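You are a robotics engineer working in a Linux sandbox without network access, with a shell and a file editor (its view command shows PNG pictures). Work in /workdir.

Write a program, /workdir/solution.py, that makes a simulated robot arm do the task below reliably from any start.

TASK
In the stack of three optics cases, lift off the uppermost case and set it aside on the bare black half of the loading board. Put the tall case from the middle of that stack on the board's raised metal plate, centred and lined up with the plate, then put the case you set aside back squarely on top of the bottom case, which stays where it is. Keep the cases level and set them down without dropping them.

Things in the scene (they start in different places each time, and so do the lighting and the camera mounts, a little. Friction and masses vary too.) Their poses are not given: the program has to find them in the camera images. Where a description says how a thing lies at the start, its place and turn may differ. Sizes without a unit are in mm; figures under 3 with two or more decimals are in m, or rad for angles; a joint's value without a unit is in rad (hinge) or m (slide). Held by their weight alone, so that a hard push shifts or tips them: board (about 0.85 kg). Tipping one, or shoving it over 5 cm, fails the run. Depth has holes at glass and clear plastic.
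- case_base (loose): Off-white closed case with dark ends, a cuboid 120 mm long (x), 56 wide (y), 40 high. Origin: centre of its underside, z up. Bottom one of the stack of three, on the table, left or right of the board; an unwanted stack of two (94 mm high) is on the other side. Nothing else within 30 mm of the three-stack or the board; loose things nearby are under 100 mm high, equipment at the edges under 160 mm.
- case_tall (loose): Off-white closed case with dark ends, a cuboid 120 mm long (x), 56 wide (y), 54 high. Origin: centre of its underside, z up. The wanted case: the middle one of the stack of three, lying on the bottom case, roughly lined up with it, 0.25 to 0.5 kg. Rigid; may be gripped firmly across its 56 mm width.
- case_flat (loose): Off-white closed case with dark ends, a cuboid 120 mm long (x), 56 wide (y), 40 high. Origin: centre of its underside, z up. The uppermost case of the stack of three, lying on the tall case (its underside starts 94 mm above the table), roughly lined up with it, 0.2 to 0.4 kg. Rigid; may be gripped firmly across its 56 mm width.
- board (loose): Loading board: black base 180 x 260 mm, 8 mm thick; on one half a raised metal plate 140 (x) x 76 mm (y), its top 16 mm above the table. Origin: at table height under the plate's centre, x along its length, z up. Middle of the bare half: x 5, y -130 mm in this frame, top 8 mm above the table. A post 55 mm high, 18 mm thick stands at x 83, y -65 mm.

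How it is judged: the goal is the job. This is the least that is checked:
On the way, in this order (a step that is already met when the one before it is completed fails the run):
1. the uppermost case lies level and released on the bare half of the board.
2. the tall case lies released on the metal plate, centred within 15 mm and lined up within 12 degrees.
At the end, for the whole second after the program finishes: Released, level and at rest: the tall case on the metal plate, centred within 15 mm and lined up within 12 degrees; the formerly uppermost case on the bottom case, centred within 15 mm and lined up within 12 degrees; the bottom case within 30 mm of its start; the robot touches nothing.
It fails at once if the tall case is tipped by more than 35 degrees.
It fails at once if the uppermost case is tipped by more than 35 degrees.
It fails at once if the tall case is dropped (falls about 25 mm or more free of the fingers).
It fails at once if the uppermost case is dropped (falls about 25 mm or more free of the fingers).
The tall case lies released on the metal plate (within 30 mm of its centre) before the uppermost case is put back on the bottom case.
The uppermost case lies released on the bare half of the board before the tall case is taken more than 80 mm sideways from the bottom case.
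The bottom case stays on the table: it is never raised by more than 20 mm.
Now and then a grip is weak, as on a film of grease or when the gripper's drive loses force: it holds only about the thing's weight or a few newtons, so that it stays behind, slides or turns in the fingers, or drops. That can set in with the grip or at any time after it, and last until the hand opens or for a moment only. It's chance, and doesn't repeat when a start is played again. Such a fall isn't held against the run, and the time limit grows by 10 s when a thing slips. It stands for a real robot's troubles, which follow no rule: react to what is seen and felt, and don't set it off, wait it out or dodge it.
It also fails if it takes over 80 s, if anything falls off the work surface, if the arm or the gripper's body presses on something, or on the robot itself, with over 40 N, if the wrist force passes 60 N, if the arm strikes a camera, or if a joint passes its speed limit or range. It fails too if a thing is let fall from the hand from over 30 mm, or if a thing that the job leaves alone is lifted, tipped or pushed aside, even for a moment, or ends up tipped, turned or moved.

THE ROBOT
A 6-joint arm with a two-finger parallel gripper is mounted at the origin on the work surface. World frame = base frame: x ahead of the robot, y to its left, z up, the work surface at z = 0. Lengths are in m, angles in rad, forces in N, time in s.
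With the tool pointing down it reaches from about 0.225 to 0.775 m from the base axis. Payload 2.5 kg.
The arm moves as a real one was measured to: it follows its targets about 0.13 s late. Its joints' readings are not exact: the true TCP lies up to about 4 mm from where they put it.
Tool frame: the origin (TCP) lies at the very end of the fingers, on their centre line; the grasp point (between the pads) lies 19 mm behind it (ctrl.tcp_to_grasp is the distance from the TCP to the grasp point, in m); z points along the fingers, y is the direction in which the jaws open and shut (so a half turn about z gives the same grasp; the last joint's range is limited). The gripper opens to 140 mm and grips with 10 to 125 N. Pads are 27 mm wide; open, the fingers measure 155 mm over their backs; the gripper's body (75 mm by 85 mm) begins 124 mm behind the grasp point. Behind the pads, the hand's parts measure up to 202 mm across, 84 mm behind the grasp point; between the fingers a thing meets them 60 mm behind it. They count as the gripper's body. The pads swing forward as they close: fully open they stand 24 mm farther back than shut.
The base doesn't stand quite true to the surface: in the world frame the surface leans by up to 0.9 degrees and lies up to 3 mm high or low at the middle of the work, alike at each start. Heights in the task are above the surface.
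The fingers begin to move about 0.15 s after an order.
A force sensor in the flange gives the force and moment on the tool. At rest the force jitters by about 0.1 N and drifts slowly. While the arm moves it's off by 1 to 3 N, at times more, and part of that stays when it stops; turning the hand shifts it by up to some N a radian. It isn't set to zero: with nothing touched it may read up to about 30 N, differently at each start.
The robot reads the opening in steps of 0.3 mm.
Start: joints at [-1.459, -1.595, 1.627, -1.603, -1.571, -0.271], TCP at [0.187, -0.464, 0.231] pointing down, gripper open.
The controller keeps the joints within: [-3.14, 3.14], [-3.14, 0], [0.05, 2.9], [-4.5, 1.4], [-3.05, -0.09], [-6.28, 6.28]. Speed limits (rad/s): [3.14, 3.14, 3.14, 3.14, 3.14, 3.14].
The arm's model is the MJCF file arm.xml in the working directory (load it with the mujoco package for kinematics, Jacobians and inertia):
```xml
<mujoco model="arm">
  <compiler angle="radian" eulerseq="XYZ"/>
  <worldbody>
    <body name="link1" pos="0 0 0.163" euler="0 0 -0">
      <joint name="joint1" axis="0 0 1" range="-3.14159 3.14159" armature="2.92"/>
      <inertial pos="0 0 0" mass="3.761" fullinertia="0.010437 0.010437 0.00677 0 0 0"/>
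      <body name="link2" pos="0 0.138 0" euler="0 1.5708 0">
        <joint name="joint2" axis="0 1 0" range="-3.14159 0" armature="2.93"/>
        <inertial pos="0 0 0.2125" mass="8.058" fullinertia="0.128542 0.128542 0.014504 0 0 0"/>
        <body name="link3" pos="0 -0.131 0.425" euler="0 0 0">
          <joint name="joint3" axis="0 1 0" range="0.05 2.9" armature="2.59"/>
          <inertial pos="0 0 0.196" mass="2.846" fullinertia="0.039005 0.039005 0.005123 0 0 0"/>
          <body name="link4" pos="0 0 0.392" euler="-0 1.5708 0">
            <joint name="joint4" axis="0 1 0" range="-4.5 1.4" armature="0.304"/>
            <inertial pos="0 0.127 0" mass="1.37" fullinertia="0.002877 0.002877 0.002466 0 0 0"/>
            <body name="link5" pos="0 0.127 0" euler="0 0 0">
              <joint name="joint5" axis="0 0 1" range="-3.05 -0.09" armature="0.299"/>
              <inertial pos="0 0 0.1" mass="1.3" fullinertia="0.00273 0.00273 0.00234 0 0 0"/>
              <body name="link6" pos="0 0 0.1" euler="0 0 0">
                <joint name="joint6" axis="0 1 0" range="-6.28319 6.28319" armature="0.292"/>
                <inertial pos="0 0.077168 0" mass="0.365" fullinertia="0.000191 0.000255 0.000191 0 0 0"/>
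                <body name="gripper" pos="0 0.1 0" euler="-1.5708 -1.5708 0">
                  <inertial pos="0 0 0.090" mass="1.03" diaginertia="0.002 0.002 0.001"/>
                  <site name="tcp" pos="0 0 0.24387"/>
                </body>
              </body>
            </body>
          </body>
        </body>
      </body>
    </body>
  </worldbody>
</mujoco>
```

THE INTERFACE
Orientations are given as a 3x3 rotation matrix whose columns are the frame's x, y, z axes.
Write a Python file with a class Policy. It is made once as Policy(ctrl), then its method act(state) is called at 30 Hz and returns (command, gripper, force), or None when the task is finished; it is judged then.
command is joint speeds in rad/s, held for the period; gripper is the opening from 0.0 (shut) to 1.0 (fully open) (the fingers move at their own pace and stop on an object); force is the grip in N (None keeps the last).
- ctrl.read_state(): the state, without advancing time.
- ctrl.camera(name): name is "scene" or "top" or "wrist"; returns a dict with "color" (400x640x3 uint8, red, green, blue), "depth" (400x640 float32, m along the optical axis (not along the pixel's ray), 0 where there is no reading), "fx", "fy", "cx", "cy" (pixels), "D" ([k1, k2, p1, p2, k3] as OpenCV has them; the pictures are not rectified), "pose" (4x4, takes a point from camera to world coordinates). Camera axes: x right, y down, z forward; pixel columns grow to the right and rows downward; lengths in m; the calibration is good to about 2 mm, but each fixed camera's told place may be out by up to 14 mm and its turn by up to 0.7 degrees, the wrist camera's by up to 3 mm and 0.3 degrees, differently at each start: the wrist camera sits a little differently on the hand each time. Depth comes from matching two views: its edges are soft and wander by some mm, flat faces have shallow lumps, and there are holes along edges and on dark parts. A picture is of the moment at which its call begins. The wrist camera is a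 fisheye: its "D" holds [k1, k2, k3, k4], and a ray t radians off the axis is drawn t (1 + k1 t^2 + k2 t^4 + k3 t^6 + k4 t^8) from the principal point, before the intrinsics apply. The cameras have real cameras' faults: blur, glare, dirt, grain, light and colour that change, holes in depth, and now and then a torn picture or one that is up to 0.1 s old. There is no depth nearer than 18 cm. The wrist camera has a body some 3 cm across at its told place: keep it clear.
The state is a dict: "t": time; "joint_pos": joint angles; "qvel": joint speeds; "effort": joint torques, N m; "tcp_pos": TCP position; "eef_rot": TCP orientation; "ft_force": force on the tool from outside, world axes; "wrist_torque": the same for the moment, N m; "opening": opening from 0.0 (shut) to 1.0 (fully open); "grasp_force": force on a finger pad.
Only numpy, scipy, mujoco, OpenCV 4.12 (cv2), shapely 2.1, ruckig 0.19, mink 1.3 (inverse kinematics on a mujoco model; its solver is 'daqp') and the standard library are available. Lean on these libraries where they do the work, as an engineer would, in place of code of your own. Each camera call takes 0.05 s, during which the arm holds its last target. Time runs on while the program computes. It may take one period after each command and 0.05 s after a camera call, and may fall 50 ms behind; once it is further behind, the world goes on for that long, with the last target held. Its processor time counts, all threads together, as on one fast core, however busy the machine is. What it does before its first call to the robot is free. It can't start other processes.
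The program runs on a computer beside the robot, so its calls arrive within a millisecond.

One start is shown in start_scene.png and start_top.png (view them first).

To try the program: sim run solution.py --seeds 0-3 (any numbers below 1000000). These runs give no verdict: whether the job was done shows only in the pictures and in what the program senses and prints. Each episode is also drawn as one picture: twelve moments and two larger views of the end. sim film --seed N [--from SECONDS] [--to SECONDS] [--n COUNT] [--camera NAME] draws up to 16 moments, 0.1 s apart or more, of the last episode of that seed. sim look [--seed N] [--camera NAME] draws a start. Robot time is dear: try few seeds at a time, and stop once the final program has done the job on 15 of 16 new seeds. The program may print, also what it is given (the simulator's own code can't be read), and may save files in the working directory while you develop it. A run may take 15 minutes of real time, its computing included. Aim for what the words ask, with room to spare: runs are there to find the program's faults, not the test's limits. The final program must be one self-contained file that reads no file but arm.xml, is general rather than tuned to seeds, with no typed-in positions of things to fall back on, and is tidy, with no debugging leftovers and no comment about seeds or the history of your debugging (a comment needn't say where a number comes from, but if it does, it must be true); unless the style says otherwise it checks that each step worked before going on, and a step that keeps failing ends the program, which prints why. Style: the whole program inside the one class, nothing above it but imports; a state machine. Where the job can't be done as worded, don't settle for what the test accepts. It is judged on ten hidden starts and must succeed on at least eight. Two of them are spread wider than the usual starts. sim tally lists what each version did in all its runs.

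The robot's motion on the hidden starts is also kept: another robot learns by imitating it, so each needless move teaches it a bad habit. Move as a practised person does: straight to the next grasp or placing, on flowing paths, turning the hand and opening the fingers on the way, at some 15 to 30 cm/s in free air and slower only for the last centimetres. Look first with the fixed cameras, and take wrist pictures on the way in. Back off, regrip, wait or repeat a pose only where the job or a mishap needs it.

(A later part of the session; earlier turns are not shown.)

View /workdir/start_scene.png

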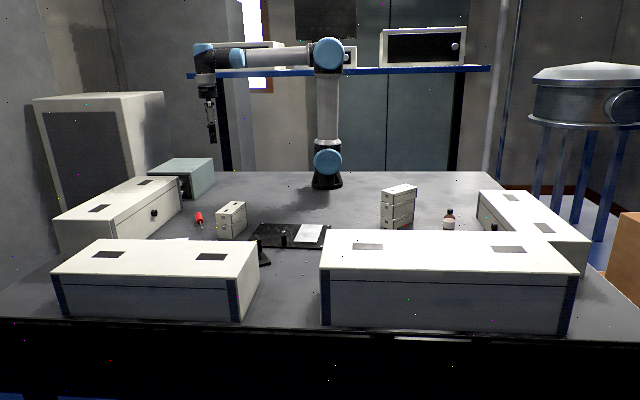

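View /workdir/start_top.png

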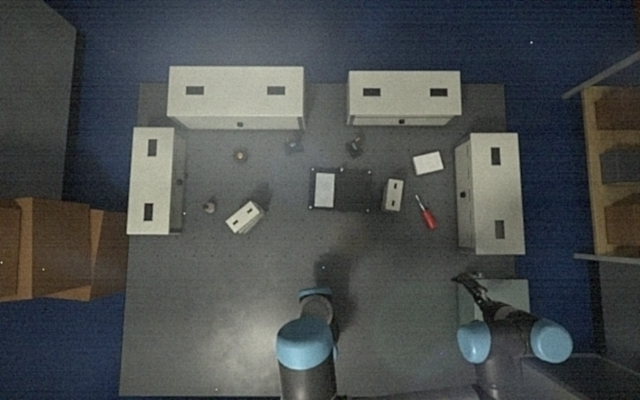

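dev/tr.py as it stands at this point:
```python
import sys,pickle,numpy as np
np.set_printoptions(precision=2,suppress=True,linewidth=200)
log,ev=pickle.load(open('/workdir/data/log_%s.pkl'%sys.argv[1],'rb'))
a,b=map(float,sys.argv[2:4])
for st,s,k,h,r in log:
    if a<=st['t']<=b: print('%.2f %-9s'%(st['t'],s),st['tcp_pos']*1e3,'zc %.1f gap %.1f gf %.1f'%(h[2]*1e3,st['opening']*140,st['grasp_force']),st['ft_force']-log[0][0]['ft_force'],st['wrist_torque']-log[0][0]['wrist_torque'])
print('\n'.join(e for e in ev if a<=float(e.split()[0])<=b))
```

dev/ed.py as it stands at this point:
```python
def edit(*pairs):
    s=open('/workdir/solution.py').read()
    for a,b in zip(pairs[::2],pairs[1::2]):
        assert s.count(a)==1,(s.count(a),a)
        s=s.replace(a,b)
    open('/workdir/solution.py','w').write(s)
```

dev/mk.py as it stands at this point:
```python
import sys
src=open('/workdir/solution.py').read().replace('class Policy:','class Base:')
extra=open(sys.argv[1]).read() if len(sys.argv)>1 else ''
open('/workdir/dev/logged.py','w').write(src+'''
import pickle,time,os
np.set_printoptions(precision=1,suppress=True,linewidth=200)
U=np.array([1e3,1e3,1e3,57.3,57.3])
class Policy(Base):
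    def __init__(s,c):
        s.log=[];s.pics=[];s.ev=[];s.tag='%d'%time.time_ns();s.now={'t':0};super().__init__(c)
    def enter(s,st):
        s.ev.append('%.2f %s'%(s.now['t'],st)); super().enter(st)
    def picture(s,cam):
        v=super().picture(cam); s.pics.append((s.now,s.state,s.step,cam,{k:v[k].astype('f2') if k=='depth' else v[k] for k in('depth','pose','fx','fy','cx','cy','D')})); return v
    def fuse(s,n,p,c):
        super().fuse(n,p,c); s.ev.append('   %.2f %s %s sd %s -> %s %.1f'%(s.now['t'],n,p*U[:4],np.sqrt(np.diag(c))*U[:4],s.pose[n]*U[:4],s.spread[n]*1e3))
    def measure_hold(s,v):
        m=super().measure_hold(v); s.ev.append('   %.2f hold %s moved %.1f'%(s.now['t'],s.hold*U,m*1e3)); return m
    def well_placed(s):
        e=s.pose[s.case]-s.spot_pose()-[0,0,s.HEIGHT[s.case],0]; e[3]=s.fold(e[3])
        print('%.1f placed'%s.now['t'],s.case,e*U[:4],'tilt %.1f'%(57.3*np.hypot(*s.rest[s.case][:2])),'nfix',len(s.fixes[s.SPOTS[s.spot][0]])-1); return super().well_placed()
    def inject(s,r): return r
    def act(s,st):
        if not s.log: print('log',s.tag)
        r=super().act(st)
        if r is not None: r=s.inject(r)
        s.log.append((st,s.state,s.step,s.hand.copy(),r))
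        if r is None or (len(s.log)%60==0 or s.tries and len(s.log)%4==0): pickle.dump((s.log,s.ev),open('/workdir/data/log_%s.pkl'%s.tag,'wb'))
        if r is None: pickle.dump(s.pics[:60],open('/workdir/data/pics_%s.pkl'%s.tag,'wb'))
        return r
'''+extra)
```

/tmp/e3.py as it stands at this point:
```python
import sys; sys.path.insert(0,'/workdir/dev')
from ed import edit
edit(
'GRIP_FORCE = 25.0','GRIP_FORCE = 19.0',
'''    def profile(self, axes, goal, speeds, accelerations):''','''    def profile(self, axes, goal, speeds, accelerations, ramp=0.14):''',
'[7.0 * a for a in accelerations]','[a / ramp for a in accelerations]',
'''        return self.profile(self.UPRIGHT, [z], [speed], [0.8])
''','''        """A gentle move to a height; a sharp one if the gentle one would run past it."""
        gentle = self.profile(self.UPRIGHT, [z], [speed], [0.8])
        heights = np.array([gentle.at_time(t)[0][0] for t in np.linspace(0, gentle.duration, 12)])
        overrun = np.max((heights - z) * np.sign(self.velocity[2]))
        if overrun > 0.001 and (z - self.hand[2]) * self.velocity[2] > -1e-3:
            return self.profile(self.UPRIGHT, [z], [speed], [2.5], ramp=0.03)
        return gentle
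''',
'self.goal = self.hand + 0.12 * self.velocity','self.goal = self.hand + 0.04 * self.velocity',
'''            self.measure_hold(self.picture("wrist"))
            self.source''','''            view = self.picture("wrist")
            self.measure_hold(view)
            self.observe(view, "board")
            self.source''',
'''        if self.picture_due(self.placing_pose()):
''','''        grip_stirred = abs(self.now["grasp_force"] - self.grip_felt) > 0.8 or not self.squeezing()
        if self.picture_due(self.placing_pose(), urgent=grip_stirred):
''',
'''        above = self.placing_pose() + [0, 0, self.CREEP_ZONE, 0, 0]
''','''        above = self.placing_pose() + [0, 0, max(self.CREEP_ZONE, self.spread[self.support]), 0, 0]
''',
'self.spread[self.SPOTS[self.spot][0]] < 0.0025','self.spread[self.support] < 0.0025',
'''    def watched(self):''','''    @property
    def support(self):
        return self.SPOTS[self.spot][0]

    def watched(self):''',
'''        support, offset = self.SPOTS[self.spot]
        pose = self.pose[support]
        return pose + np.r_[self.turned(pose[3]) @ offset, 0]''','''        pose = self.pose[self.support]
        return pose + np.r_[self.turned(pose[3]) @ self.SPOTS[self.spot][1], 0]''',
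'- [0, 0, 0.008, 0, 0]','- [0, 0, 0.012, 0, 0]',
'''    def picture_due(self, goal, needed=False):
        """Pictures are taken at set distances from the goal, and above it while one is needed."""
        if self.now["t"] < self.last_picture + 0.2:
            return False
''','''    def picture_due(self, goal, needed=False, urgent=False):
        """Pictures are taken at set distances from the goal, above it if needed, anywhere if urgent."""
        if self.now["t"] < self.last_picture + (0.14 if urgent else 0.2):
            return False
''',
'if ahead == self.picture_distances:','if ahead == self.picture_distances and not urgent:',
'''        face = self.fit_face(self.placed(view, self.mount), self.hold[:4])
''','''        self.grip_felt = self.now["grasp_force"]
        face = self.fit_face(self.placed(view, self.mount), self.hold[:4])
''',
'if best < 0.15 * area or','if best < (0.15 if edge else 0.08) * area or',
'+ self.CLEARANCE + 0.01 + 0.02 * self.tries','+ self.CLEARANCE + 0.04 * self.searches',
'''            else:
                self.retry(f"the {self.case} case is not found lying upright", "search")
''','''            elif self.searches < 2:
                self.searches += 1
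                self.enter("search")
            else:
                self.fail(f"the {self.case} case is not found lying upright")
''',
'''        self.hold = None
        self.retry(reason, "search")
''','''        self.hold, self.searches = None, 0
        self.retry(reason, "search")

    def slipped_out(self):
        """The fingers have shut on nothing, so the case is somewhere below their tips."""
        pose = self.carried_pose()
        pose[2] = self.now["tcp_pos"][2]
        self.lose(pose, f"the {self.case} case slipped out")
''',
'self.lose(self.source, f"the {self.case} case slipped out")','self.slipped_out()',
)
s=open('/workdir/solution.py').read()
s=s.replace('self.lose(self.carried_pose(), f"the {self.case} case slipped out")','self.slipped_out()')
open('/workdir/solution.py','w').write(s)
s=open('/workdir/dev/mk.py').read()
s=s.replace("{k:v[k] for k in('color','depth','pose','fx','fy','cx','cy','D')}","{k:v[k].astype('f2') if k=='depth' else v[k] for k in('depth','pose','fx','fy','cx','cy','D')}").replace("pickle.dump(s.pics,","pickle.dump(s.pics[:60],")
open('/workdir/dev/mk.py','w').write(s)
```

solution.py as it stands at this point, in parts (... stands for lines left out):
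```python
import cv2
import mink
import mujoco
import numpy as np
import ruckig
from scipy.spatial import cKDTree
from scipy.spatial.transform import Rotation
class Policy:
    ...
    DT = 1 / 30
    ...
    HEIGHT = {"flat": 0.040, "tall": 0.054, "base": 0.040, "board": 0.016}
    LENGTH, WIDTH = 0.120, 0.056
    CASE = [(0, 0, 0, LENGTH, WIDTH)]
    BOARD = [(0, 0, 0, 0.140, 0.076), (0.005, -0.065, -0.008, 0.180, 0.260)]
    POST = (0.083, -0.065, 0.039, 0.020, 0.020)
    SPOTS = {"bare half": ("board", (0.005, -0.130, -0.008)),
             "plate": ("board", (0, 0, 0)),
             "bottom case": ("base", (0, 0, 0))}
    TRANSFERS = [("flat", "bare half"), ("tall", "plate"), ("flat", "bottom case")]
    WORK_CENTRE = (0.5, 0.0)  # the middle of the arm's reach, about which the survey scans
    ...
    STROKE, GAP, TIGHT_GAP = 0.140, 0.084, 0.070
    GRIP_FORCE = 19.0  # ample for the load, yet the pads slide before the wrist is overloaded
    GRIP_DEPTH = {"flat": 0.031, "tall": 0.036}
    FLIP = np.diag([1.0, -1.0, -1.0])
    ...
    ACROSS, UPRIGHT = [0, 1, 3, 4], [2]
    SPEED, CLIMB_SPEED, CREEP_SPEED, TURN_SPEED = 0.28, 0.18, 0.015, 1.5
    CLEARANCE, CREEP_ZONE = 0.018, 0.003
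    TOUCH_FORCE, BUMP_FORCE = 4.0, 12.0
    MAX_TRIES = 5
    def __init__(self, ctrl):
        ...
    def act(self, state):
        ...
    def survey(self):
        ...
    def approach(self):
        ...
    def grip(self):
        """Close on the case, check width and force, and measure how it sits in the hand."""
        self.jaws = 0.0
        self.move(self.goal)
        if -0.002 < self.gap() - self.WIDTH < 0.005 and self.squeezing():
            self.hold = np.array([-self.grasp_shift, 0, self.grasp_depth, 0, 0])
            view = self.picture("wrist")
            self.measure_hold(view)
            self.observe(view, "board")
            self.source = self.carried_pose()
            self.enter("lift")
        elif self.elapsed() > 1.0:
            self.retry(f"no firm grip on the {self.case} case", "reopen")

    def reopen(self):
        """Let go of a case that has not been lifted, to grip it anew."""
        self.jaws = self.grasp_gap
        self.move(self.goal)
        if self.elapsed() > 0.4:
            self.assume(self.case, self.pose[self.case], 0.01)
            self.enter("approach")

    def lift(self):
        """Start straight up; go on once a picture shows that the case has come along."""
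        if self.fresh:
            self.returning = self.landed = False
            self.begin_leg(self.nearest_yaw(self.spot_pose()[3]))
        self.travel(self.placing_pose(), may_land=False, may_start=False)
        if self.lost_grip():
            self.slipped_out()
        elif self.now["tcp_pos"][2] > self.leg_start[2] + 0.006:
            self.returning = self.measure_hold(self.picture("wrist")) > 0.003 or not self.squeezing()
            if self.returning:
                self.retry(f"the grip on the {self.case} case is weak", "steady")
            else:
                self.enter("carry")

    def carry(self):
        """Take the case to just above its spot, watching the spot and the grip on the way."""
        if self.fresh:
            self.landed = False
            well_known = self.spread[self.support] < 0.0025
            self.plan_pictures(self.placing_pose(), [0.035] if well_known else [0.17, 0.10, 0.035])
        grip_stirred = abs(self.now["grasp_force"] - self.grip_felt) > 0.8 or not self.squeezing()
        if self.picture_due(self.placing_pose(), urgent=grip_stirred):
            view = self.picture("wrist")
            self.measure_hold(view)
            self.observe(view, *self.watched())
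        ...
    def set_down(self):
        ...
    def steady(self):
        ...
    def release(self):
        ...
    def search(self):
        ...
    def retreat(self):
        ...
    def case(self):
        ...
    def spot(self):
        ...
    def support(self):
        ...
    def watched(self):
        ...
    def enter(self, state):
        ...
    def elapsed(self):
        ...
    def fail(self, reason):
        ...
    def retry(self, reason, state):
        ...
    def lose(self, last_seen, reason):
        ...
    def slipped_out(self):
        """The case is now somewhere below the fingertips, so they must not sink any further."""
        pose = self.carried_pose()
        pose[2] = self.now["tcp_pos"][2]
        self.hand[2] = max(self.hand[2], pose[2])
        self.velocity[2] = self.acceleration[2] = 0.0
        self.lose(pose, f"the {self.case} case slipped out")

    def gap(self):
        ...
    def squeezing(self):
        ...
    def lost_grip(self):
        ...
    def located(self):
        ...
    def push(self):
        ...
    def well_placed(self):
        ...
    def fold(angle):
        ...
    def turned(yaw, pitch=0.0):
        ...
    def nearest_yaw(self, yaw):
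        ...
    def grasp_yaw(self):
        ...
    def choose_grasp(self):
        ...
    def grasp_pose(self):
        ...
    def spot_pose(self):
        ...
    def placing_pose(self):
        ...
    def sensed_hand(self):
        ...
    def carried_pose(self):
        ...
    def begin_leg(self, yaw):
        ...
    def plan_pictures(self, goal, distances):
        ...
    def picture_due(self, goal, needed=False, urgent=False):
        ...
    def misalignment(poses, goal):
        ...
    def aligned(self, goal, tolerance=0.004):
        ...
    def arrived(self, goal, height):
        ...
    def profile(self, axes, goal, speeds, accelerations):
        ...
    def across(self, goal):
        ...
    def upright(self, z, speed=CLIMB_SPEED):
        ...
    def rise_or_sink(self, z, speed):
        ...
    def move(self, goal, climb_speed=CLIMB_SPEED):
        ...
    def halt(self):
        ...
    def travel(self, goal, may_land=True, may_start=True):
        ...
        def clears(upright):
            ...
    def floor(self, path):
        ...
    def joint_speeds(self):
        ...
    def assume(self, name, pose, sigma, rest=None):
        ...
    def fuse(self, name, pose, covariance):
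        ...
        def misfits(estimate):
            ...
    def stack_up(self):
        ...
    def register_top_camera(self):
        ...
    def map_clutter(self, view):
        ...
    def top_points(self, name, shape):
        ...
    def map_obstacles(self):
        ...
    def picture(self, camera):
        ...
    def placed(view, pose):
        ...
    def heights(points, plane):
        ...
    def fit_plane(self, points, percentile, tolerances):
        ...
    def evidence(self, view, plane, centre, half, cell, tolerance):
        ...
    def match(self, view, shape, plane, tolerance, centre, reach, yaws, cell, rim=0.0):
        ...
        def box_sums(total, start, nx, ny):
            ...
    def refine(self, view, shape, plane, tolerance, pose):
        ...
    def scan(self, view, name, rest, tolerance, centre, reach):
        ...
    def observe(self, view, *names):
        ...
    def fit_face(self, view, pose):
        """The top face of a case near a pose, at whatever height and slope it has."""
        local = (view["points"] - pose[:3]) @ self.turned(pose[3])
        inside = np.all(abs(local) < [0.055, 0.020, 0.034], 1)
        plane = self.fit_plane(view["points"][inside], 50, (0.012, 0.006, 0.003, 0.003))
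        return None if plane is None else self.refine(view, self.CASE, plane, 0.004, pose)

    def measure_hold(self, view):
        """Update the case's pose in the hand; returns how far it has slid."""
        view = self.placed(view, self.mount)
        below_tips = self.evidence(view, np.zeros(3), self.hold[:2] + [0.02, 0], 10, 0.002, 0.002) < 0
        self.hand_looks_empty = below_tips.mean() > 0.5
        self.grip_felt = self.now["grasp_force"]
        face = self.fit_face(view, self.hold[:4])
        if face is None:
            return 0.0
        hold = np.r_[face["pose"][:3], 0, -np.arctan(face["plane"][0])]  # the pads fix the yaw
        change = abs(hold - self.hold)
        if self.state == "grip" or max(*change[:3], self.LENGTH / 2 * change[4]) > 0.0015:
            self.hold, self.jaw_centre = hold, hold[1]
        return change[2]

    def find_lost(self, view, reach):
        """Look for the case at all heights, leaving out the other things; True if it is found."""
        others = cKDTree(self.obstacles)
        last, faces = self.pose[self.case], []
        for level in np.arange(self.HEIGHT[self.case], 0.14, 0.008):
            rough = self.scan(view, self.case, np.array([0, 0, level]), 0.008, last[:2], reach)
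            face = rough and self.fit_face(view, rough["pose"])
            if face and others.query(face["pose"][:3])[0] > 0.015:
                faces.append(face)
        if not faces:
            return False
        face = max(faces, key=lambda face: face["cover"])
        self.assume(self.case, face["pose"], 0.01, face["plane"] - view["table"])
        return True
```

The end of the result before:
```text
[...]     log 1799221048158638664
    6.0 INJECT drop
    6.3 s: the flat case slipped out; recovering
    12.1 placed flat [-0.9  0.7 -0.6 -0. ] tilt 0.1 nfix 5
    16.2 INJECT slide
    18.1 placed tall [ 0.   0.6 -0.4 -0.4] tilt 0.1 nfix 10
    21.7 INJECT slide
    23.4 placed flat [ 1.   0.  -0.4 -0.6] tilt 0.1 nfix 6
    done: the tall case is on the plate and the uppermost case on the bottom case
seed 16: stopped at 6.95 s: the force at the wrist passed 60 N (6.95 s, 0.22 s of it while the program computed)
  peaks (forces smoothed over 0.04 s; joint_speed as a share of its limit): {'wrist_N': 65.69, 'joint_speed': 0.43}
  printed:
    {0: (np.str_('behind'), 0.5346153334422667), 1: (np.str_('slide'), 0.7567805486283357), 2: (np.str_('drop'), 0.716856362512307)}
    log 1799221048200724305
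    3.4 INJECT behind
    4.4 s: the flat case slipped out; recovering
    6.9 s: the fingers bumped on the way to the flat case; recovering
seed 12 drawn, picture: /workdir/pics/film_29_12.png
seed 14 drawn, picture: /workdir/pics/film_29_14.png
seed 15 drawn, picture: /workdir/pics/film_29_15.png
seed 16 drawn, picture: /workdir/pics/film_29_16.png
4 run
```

```bash
cd /workdir; python dev/tr.py 1799221048200724305 3.3 7 | cut -c1-130;  python - <<'E'
import cv2,numpy as np
cv2.imwrite('pics/a.png',np.vstack([cv2.imread('pics/film_29_%d.png'%s)[675:] for s in (12,14,16)]))
E
```

View /workdir/pics/a.png

```text
3.32 grip      [ 567.24 -222.2   102.89] zc 102.6 gap 57.4 gf 2.8 [-5.5   2.93  5.81] [ 1.27  0.7  -0.08]
3.35 lift      [ 567.4  -222.27  103.02] zc 102.7 gap 55.1 gf 20.8 [-4.78  3.55  2.27] [ 0.62  0.18 -0.14]
3.43 lift      [ 567.4  -222.26  102.98] zc 102.9 gap 55.1 gf 25.0 [-5.04  3.35  4.59] [ 0.69  0.28 -0.14]
3.47 lift      [ 567.4  -222.26  102.98] zc 103.6 gap 55.1 gf 25.0 [-5.14  3.58  4.39] [ 0.68  0.27 -0.14]
3.50 lift      [ 567.4  -222.25  102.97] zc 104.9 gap 55.1 gf 25.0 [-3.87  2.16  1.71] [ 0.34 -0.23 -0.16]
3.53 lift      [ 567.34 -222.23  103.01] zc 106.9 gap 55.1 gf 25.0 [-3.77  2.41 -0.91] [ 0.33 -0.24 -0.15]
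3.57 lift      [ 567.25 -222.17  103.22] zc 109.6 gap 56.4 gf 25.0 [-3.53  2.86 -0.32] [ 0.33 -0.16 -0.15]
3.60 lift      [ 567.21 -222.16  103.91] zc 112.6 gap 56.8 gf 25.0 [-3.99  2.32 -0.23] [ 0.33 -0.16 -0.14]
3.63 lift      [ 567.18 -222.16  105.12] zc 115.9 gap 57.1 gf 25.0 [-4.32  2.44 -0.43] [ 0.33 -0.15 -0.14]
3.67 lift      [ 567.17 -222.15  106.9 ] zc 119.2 gap 57.1 gf 25.0 [-4.36  2.27 -0.92] [ 0.31 -0.17 -0.15]
3.70 carry     [ 567.18 -222.16  109.18] zc 122.4 gap 57.1 gf 25.0 [-4.28  2.51 -0.27] [ 0.32 -0.14 -0.14]
3.78 carry     [ 567.4  -222.3   115.58] zc 125.3 gap 57.1 gf 25.0 [-3.94  2.53  0.99] [ 0.32 -0.18 -0.15]
3.82 carry     [ 567.4  -222.29  117.49] zc 127.7 gap 57.1 gf 25.0 [-3.79  1.9  -0.2 ] [ 0.32 -0.15 -0.13]
3.85 carry     [ 567.33 -222.21  119.47] zc 129.5 gap 57.1 gf 25.0 [-4.07  1.99  0.33] [ 0.31 -0.13 -0.13]
3.88 carry     [ 567.34 -222.08  121.72] zc 130.6 gap 57.1 gf 25.0 [-4.25  2.32  0.82] [ 0.31 -0.14 -0.15]
3.92 carry     [ 567.51 -221.81  124.04] zc 131.1 gap 57.1 gf 25.0 [-4.48  2.04 -0.43] [ 0.26 -0.12 -0.13]
3.95 carry     [ 567.88 -221.3   126.19] zc 131.2 gap 57.1 gf 25.0 [-4.37  1.23  0.36] [ 0.12 -0.17 -0.14]
3.98 carry     [ 568.44 -220.38  127.95] zc 131.2 gap 57.1 gf 25.0 [-4.23  1.43  0.05] [ 0.11 -0.15 -0.14]
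4.02 carry     [ 569.14 -218.94  129.24] zc 131.2 gap 57.1 gf 25.0 [-5.08  1.15 -0.27] [ 0.16 -0.13 -0.14]
4.05 carry     [ 569.97 -216.87  130.08] zc 131.2 gap 57.1 gf 25.0 [-5.19  1.94 -0.48] [ 0.21 -0.14 -0.13]
4.08 carry     [ 570.87 -214.19  130.58] zc 131.2 gap 57.1 gf 25.0 [-4.6   1.61 -0.32] [ 0.21 -0.16 -0.14]
4.12 carry     [ 571.82 -210.87  130.86] zc 131.2 gap 57.1 gf 25.0 [-5.1   1.45  0.  ] [ 0.19 -0.16 -0.14]
4.15 carry     [ 572.82 -206.92  131.02] zc 131.3 gap 57.1 gf 0.0 [-4.42  1.51 -0.6 ] [ 0.19 -0.18 -0.14]
4.23 carry     [ 575.08 -195.92  131.18] zc 131.5 gap 57.1 gf 0.0 [-3.96  3.76  1.79] [ 0.5  -0.24 -0.14]
4.27 carry     [ 575.73 -192.43  131.23] zc 132.2 gap 57.1 gf 0.0 [-5.26  1.81  0.97] [ 0.17 -0.16 -0.13]
4.30 carry     [ 576.45 -188.18  131.26] zc 133.5 gap 51.1 gf 0.0 [-4.84  1.    0.43] [ 0.11 -0.15 -0.13]
4.38 search    [ 578.63 -174.93  131.75] zc 133.5 gap 30.4 gf 0.0 [-4.89  4.13 -0.13] [ 0.5  -0.24 -0.12]
4.42 search    [ 579.3  -170.54  132.07] zc 133.7 gap 22.1 gf 0.0 [-5.36  0.94 -0.35] [ 0.15 -0.17 -0.12]
4.45 search    [ 580.19 -165.28  132.47] zc 134.4 gap 13.9 gf 0.0 [-4.72  0.93  0.73] [ 0.08 -0.16 -0.13]
4.48 search    [ 581.32 -158.76  132.87] zc 135.7 gap 5.6 gf 0.0 [-5.14  0.94  0.03] [ 0.14 -0.18 -0.13]
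4.52 search    [ 582.58 -151.23  133.26] zc 137.8 gap 0.7 gf 0.0 [-3.61  1.65  0.37] [ 0.21 -0.22 -0.12]
4.55 search    [ 583.84 -143.03  133.77] zc 140.6 gap 2.6 gf 0.0 [-2.78  3.21  0.79] [ 0.28 -0.25 -0.13]
4.58 search    [ 584.98 -134.5   134.59] zc 144.0 gap 10.2 gf 0.0 [-3.59  1.97 -1.48] [ 0.32 -0.26 -0.11]
4.62 search    [ 585.87 -125.89  135.89] zc 147.8 gap 18.5 gf 0.0 [-5.03  1.68 -1.2 ] [ 0.36 -0.27 -0.12]
4.65 search    [ 586.46 -117.43  137.79] zc 151.7 gap 26.7 gf 0.0 [-5.09  3.63 -1.22] [ 0.4  -0.29 -0.12]
4.68 search    [ 586.76 -109.31  140.27] zc 155.6 gap 35.0 gf 0.0 [-4.63  2.9  -0.83] [ 0.4  -0.26 -0.12]
4.72 search    [ 586.8  -101.66  143.27] zc 159.2 gap 43.2 gf 0.0 [-3.98  4.54  0.22] [ 0.43 -0.28 -0.12]
4.75 search    [586.67 -94.57 146.65] zc 162.3 gap 51.8 gf 0.0 [-5.84  5.   -0.36] [ 0.46 -0.23 -0.1 ]
4.78 search    [586.42 -88.08 150.23] zc 164.8 gap 60.1 gf 0.0 [-3.81  4.5   0.75] [ 0.41 -0.25 -0.13]
4.82 search    [586.1  -82.21 153.82] zc 166.4 gap 68.3 gf 0.0 [-2.99  4.66  1.42] [ 0.45 -0.23 -0.12]
4.85 search    [585.74 -77.01 157.23] zc 167.3 gap 76.6 gf 0.0 [-2.9   3.61  0.61] [ 0.45 -0.24 -0.12]
4.88 search    [585.35 -72.45 160.26] zc 167.6 gap 83.2 gf 0.0 [-4.22  3.59 -0.37] [ 0.43 -0.23 -0.11]
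4.92 search    [584.93 -68.55 162.74] zc 167.7 gap 83.8 gf 0.0 [-4.38  4.55 -0.08] [ 0.44 -0.22 -0.11]
4.95 search    [584.48 -65.31 164.61] zc 167.7 gap 84.1 gf 0.0 [-3.42  3.32  1.26] [ 0.45 -0.23 -0.11]
4.98 search    [584.   -62.72 165.91] zc 167.7 gap 84.1 gf 0.0 [-4.37  3.96  0.14] [ 0.46 -0.23 -0.11]
5.02 search    [583.5  -60.8  166.73] zc 167.7 gap 84.1 gf 0.0 [-4.14  4.07 -0.25] [ 0.45 -0.24 -0.12]
5.05 search    [582.99 -59.53 167.21] zc 167.7 gap 84.1 gf 0.0 [-3.94  3.81 -0.1 ] [ 0.45 -0.24 -0.13]
5.08 search    [582.48 -58.94 167.47] zc 167.7 gap 84.1 gf 0.0 [-3.68  4.72 -0.52] [ 0.45 -0.23 -0.12]
5.12 search    [581.98 -59.08 167.63] zc 167.7 gap 84.1 gf 0.0 [-4.28  4.58  0.23] [ 0.44 -0.24 -0.11]
5.15 search    [581.52 -59.8  167.71] zc 167.7 gap 84.1 gf 0.0 [-3.77  4.58  0.38] [ 0.46 -0.23 -0.11]
5.18 search    [581.03 -61.19 167.75] zc 167.7 gap 84.1 gf 0.0 [-3.75  4.64  0.04] [ 0.47 -0.22 -0.11]
5.22 search    [580.55 -63.25 167.78] zc 167.7 gap 84.1 gf 0.0 [-4.98  4.22  0.31] [ 0.49 -0.22 -0.11]
5.25 search    [580.08 -65.99 167.79] zc 167.7 gap 84.1 gf 0.0 [-4.23  4.41  0.26] [ 0.49 -0.24 -0.12]
5.28 search    [579.62 -69.39 167.8 ] zc 167.7 gap 84.1 gf 0.0 [-4.8  5.  -1. ] [ 0.47 -0.22 -0.1 ]
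5.32 search    [579.16 -73.47 167.81] zc 167.7 gap 84.1 gf 0.0 [-4.9   5.81 -1.12] [ 0.47 -0.23 -0.11]
5.35 search    [578.71 -78.21 167.81] zc 167.7 gap 84.1 gf 0.0 [-4.78  5.44 -0.07] [ 0.47 -0.22 -0.12]
5.38 search    [578.26 -83.62 167.81] zc 167.7 gap 84.1 gf 0.0 [-4.77  4.04 -0.61] [ 0.47 -0.25 -0.13]
5.42 search    [577.82 -89.68 167.82] zc 167.7 gap 84.1 gf 0.0 [-5.23  4.06 -1.76] [ 0.47 -0.22 -0.11]
5.45 search    [577.35 -96.39 167.81] zc 167.7 gap 84.1 gf 0.0 [-5.02  4.99 -0.53] [ 0.47 -0.23 -0.11]
5.48 search    [ 576.92 -103.66  167.81] zc 167.7 gap 84.1 gf 0.0 [-4.68  4.04 -0.79] [ 0.44 -0.23 -0.12]
5.52 search    [ 576.49 -111.42  167.82] zc 167.5 gap 84.1 gf 0.0 [-4.16  3.73 -0.09] [ 0.43 -0.23 -0.11]
5.55 search    [ 576.05 -119.53  167.81] zc 166.8 gap 84.1 gf 0.0 [-3.92  4.09  0.06] [ 0.4  -0.24 -0.12]
5.58 search    [ 575.6  -127.86  167.77] zc 165.7 gap 84.1 gf 0.0 [-4.35  4.25  0.38] [ 0.38 -0.22 -0.11]
5.62 search    [ 575.16 -136.27  167.56] zc 164.3 gap 84.1 gf 0.0 [-5.8   2.58  0.12] [ 0.34 -0.21 -0.11]
5.65 search    [ 574.75 -144.63  167.25] zc 162.8 gap 84.1 gf 0.0 [-5.2   3.52  0.5 ] [ 0.32 -0.22 -0.12]
5.68 search    [ 574.28 -152.74  166.63] zc 161.5 gap 84.1 gf 0.0 [-4.92  3.91  0.37] [ 0.3  -0.22 -0.11]
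5.72 search    [ 573.8  -160.49  165.71] zc 160.5 gap 84.1 gf 0.0 [-3.62  4.63  0.34] [ 0.28 -0.22 -0.11]
5.75 search    [ 573.29 -167.75  164.58] zc 159.9 gap 84.1 gf 0.0 [-4.41  3.38  1.06] [ 0.26 -0.23 -0.12]
5.78 search    [ 572.77 -174.44  163.35] zc 159.8 gap 84.1 gf 0.0 [-5.32  2.55 -0.12] [ 0.25 -0.21 -0.11]
5.82 search    [ 572.24 -180.53  162.21] zc 159.7 gap 84.1 gf 0.0 [-4.24  2.11 -1.26] [ 0.23 -0.23 -0.12]
5.85 search    [ 571.71 -185.98  161.35] zc 159.7 gap 84.1 gf 0.0 [-4.02  3.44 -0.63] [ 0.26 -0.21 -0.11]
5.88 search    [ 571.2  -190.79  160.67] zc 159.7 gap 84.1 gf 0.0 [-3.91  3.45 -0.98] [ 0.25 -0.23 -0.12]
5.92 search    [ 570.71 -194.96  160.23] zc 159.7 gap 84.1 gf 0.0 [-4.98  3.06 -0.25] [ 0.24 -0.21 -0.11]
5.95 search    [ 570.24 -198.48  159.98] zc 159.7 gap 84.1 gf 0.0 [-4.92  3.78 -0.42] [ 0.24 -0.22 -0.12]
5.98 search    [ 569.77 -201.34  159.84] zc 159.7 gap 84.1 gf 0.0 [-4.5   3.97 -0.17] [ 0.25 -0.22 -0.12]
6.02 search    [ 569.31 -203.55  159.76] zc 159.7 gap 84.1 gf 0.0 [-3.92  3.34 -0.56] [ 0.26 -0.23 -0.12]
6.05 approach  [ 568.87 -205.15  159.72] zc 159.8 gap 84.1 gf 0.0 [-4.42  3.86 -0.5 ] [ 0.26 -0.21 -0.12]
6.18 approach  [ 567.98 -207.6   159.73] zc 160.0 gap 84.1 gf 0.0 [-4.65  3.65 -0.21] [ 0.34 -0.21 -0.12]
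6.22 approach  [ 567.92 -207.73  159.74] zc 160.2 gap 84.1 gf 0.0 [-4.32  3.67 -0.07] [ 0.34 -0.21 -0.11]
6.25 approach  [ 567.88 -207.76  159.77] zc 160.4 gap 84.1 gf 0.0 [-4.29  3.22  0.01] [ 0.33 -0.21 -0.11]
6.28 approach  [ 567.79 -207.69  159.86] zc 160.4 gap 84.1 gf 0.0 [-4.27  3.95  0.11] [ 0.34 -0.24 -0.11]
6.32 approach  [ 567.59 -207.53  159.99] zc 160.4 gap 84.1 gf 0.0 [-3.84  3.59  0.11] [ 0.33 -0.24 -0.13]
6.35 approach  [ 567.21 -207.31  160.11] zc 160.4 gap 84.1 gf 0.0 [-4.2   3.65  0.32] [ 0.33 -0.25 -0.12]
6.38 approach  [ 566.64 -207.04  160.2 ] zc 160.3 gap 84.1 gf 0.0 [-3.78  3.4   0.28] [ 0.33 -0.23 -0.13]
6.42 approach  [ 565.87 -206.75  160.24] zc 160.1 gap 84.1 gf 0.0 [-3.9   2.92 -0.22] [ 0.34 -0.22 -0.13]
6.45 approach  [ 564.99 -206.42  160.25] zc 159.4 gap 84.1 gf 0.0 [-3.52  2.54  0.48] [ 0.33 -0.22 -0.13]
6.48 approach  [ 564.08 -206.12  160.27] zc 158.2 gap 84.1 gf 0.0 [-3.43  2.67 -0.05] [ 0.34 -0.22 -0.14]
6.52 approach  [ 563.12 -205.82  160.17] zc 156.1 gap 84.1 gf 0.0 [-3.38  2.73  0.17] [ 0.34 -0.23 -0.14]
6.55 approach  [ 562.15 -205.51  159.83] zc 153.1 gap 84.1 gf 0.0 [-4.07  3.1   0.34] [ 0.35 -0.21 -0.14]
6.58 approach  [ 561.18 -205.21  159.11] zc 149.2 gap 84.1 gf 0.0 [-3.96  3.    0.65] [ 0.35 -0.19 -0.13]
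6.62 approach  [ 560.2  -204.92  157.85] zc 144.6 gap 84.1 gf 0.0 [-4.69  2.31 -0.23] [ 0.32 -0.18 -0.15]
6.65 approach  [ 559.21 -204.62  155.9 ] zc 139.6 gap 84.1 gf 0.0 [-3.17  2.5  -0.29] [ 0.33 -0.19 -0.14]
6.68 approach  [ 558.21 -204.32  153.21] zc 134.1 gap 84.1 gf 0.0 [-3.81  2.91  0.63] [ 0.33 -0.2  -0.14]
6.72 approach  [ 557.19 -204.01  149.78] zc 128.6 gap 84.1 gf 0.0 [-5.06  3.36  0.9 ] [ 0.32 -0.17 -0.14]
6.75 approach  [ 556.18 -203.69  145.68] zc 123.2 gap 84.1 gf 0.0 [-4.42  1.75  0.21] [ 0.32 -0.16 -0.14]
6.78 approach  [ 555.21 -203.35  141.07] zc 118.1 gap 84.1 gf 0.0 [-4.16  2.26 -0.4 ] [ 0.33 -0.14 -0.13]
6.82 approach  [ 554.36 -203.02  136.09] zc 113.6 gap 84.1 gf 0.0 [-4.01  2.73  0.18] [ 0.34 -0.11 -0.14]
6.85 approach  [ 553.7  -202.72  130.95] zc 109.7 gap 84.1 gf 0.0 [-3.92  2.44 -0.04] [ 0.34 -0.11 -0.13]
6.88 approach  [ 553.22 -202.48  125.83] zc 106.7 gap 84.1 gf 0.0 [-3.53  2.1  -0.28] [ 0.35 -0.13 -0.14]
6.92 search    [ 554.24 -203.92  122.82] zc 122.9 gap 84.1 gf 32.7 [-15.68   0.7   68.39] [-2.99  1.76 -0.63]
   3.35 hold [ 0.1  2.  30.6  0.  -0.2] moved 0.4
3.35 lift
   3.70 hold [ 0.1  2.2 28.5  0.  -0.1] moved 2.1
3.70 carry
   4.15 hold [ 8.6  6.9  2.6  0.  -0.2] moved 25.9
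   4.30 hold [23.7 25.3  2.3  0.  -0.2] moved 0.3
   4.38 flat [ 567.9 -207.9  131.7 -155. ] sd [20.  20.  20.  19.1] -> [ 567.9 -207.9  131.7 -155. ] 20.0
   4.38 board [608.8 134.   13.3 356.5] sd [7.  7.  7.  6.7] -> [608.8 134.   13.3 356.5] 7.0
   4.38 base [ 567.3 -222.2   39.6   35.2] sd [8.  8.  8.  7.6] -> [ 567.3 -222.2   39.6   35.2] 8.0
4.38 search
   6.05 flat [ 567.3 -222.5  133.5   35.4] sd [10.  10.  10.   9.6] -> [ 567.3 -222.5  133.5   35.4] 10.0
6.05 approach
   6.05 flat [ 567.  -222.8  133.5   35.3] sd [1.6 1.7 1.2 1.4] -> [ 567.  -222.8  133.5   35.3] 1.8
   6.92 flat [ 567.  -222.8  133.5   35.3] sd [20.  20.  20.  19.1] -> [ 567.  -222.8  133.5   35.3] 20.0
   6.92 board [608.8 134.   13.3 356.5] sd [7.  7.  7.  6.7] -> [608.8 134.   13.3 356.5] 7.0
   6.92 base [ 567.3 -222.2   39.6   35.2] sd [8.  8.  8.  7.6] -> [ 567.3 -222.2   39.6   35.2] 8.0
6.92 search
```

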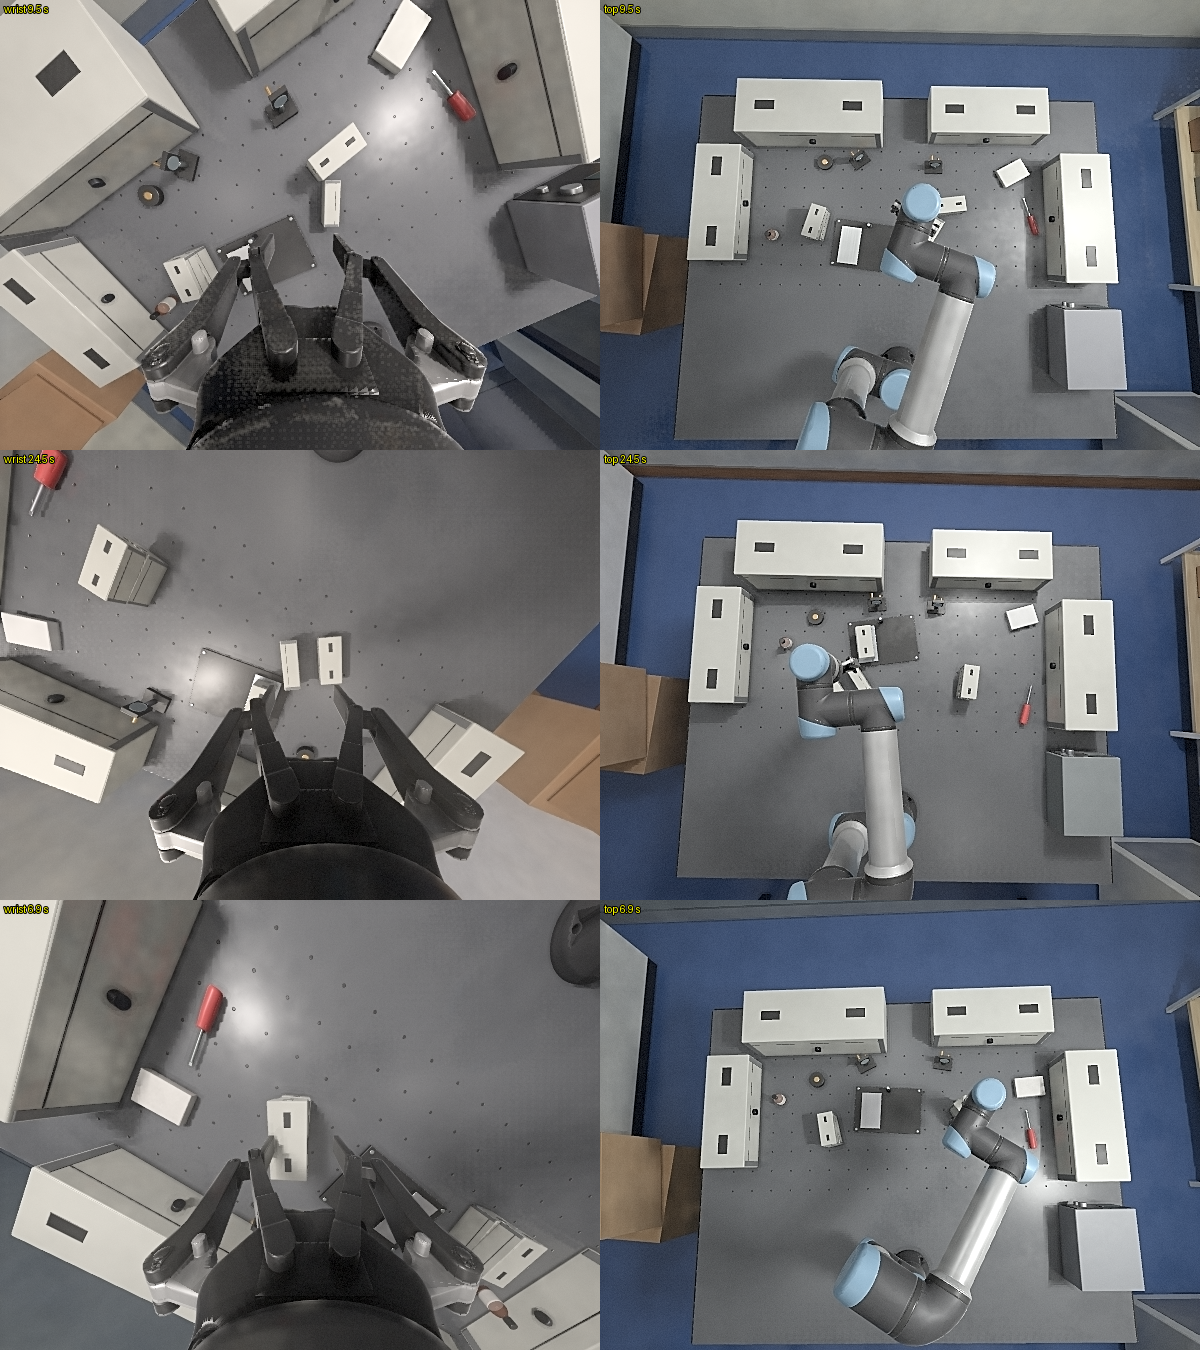

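```bash
cd /workdir; cat > /tmp/e5.py <<'E'
import sys; sys.path.insert(0,'/workdir/dev')
from ed import edit
s=open('/workdir/solution.py').read()
a=s.index('    def measure_hold'); b=s.index('    def find_lost')
s=s[:a]+'''    def measure_hold(self, view):
        """Update the case's pose in the hand, or note that it seems to have left it."""
        view = self.placed(view, self.mount)
        below_tips = self.evidence(view, np.zeros(3), self.hold[:2] + [0.02, 0], 10, 0.002, 0.002) < 0
        self.hand_looks_empty = below_tips.mean() > 0.5
        self.grip_felt = self.now["grasp_force"]
        face = self.fit_face(view, self.hold[:4])
        if face is None:
            return
        hold = np.r_[face["pose"][:3], 0, -np.arctan(face["plane"][0])]  # the pads fix the yaw
        change = abs(hold - self.hold)
        if abs(hold[1]) > 0.008:
            self.hand_looks_empty = True
        elif self.state == "grip" or max(*change[:3], self.LENGTH / 2 * change[4]) > 0.0015:
            self.hold = hold

'''+s[b:]
a=s.index('    def lift('); b=s.index('    def carry')
s=s[:a]+'''    def lift(self):
        """Start straight up; go on once it is seen and felt that the case has come along."""
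        if self.fresh:
            self.returning = self.landed = self.second_look = False
            self.begin_leg(self.nearest_yaw(self.spot_pose()[3]))
        self.travel(self.placing_pose(), may_land=False, may_start=False)
        if self.lost_grip():
            self.slipped_out()
        elif self.now["tcp_pos"][2] > self.leg_start[2] + (0.017 if self.second_look else 0.006):
            self.measure_hold(self.picture("wrist"))
            slide = self.first_hold[2] - self.hold[2]
            weight = self.empty_force - np.mean([force[2] for force in self.forces[-3:]])
            self.returning = slide > 0.003 or not self.squeezing()
            if self.returning:
                self.retry(f"the grip on the {self.case} case is weak", "steady")
            elif self.second_look or (slide < 0.0015 and weight > 1.5):
                self.jaw_centre = self.hold[1]
                self.enter("carry")
            self.second_look = True

'''+s[b:]
open('/workdir/solution.py','w').write(s)
edit(
'''        self.jaws = 0.0
''','''        self.jaws = 0.0
        if self.elapsed() < 0.22:  # the pads have not touched yet
            self.empty_force = np.mean([force[2] for force in self.forces[-4:]])
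''',
'np.array([-self.grasp_shift, 0, self.grasp_depth, 0, 0])','np.array([-self.grasp_shift, self.jaw_centre, self.grasp_depth, 0, 0])',
'self.source = self.carried_pose()','self.source, self.first_hold = self.carried_pose(), self.hold',
'''        self.hand[2] = max(self.hand[2], pose[2])
        self.velocity[2] = self.acceleration[2] = 0.0
''','''        self.hand[2] = max(self.hand[2], pose[2])
        self.velocity *= [0.3, 0.3, 0, 0.3, 0.3]
        self.acceleration[:] = 0.0
''',
'so they must not sink any further."""','so they stop sinking at once."""',
)
s=open('/workdir/dev/mk.py').read()
s=s.replace("""m=super().measure_hold(v); s.ev.append('   %.2f hold %s moved %.1f'%(s.now['t'],s.hold*U,m*1e3)); return m""","""super().measure_hold(v); s.ev.append('   %.2f hold %s %s w %.1f'%(s.now['t'],s.hold*U,s.state,s.empty_force-np.mean([f[2] for f in s.forces[-3:]])))""")
open('/workdir/dev/mk.py','w').write(s)
E
python /tmp/e5.py; (echo "SALT=2;KINDS=['behind','behind','drop','slide','slide']"; cat dev/inj.py) > /tmp/inj.py; python dev/mk.py /tmp/inj.py; sim run dev/logged.py --seeds 16-19
```

```text
seed 16: ran (20.91 s, 0.23 s of it while the program computed)
  peaks (forces smoothed over 0.04 s; joint_speed as a share of its limit): {'wrist_N': 12.08, 'joint_speed': 0.43}
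  printed:
    {0: (np.str_('slide'), 0.8302811223684372), 1: (np.str_('slide'), 0.5238643925653568), 2: (np.str_('behind'), 0.6715382170719251)}
    log 1799221135738727927
    4.9 INJECT slide
    6.6 placed flat [ 0.4  0.  -0.5 -1. ] tilt 0.2 nfix 5
    10.3 INJECT slide
    12.4 placed tall [ 0.2  0.2 -0.2 -0.2] tilt 0.1 nfix 11
    14.3 INJECT behind
    14.6 s: the grip on the flat case is weak; recovering
    18.8 placed flat [-0.1  0.3  0.6  1.1] tilt 0.2 nfix 6
    done: the tall case is on the plate and the uppermost case on the bottom case
seed 17: ran (23.23 s, 0.25 s of it while the program computed)
  peaks (forces smoothed over 0.04 s; joint_speed as a share of its limit): {'wrist_N': 7.91, 'joint_speed': 0.33}
  printed:
    {0: (np.str_('slide'), 0.8751804201499611), 1: (np.str_('slide'), 0.7977105422624176), 2: (np.str_('slide'), 0.33262982276337405)}
    log 1799221135796108728
    7.0 INJECT slide
    8.6 placed flat [-0.4  0.3  0.2 -1.5] tilt 0.7 nfix 5
    13.6 INJECT slide
    15.5 placed tall [ 0.1 -0.3  0.6 -1.2] tilt 0.7 nfix 11
    18.6 INJECT slide
    21.1 placed flat [ 0.3  0.6 -0.5 -0.3] tilt 0.0 nfix 5
    done: the tall case is on the plate and the uppermost case on the bottom case
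seed 18: ran (23.37 s, 0.27 s of it while the program computed)
  peaks (forces smoothed over 0.04 s; joint_speed as a share of its limit): {'wrist_N': 13.19, 'joint_speed': 0.3}
  printed:
    {0: (np.str_('slide'), 0.8751804201499611), 1: (np.str_('slide'), 0.7977105422624176), 2: (np.str_('slide'), 0.33262982276337405)}
    log 1799221135837427187
    7.0 INJECT slide
    8.9 placed flat [ 0.1 -0.4  0.6 -1.5] tilt 0.3 nfix 5
    13.7 INJECT slide
    15.7 placed tall [ 0.4 -0.3  0.5 -0.4] tilt 0.1 nfix 10
    18.8 INJECT slide
    21.2 placed flat [ 1.2  0.3 -0.1  0.3] tilt 0.2 nfix 7
    done: the tall case is on the plate and the uppermost case on the bottom case
seed 19: ran (22.37 s, 0.25 s of it while the program computed)
  peaks (forces smoothed over 0.04 s; joint_speed as a share of its limit): {'wrist_N': 14.12, 'joint_speed': 0.25}
  printed:
    {0: (np.str_('slide'), 0.8751804201499611), 1: (np.str_('slide'), 0.7977105422624176), 2: (np.str_('slide'), 0.33262982276337405)}
    log 1799221135801493211
    6.8 INJECT slide
    8.4 placed flat [-0.8 -1.1 -0.7 -0.2] tilt 0.0 nfix 6
    13.0 INJECT slide
    14.7 placed tall [-0.9 -0.7 -0.1 -0.2] tilt 0.2 nfix 13
    17.9 INJECT slide
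    20.3 placed flat [-0.2 -0.8 -1.  -0.2] tilt 0.2 nfix 7
    done: the tall case is on the plate and the uppermost case on the bottom case
seed 16 drawn, picture: /workdir/pics/film_33_16.png
seed 17 drawn, picture: /workdir/pics/film_33_17.png
seed 18 drawn, picture: /workdir/pics/film_33_18.png
seed 19 drawn, picture: /workdir/pics/film_33_19.png
4 run
```

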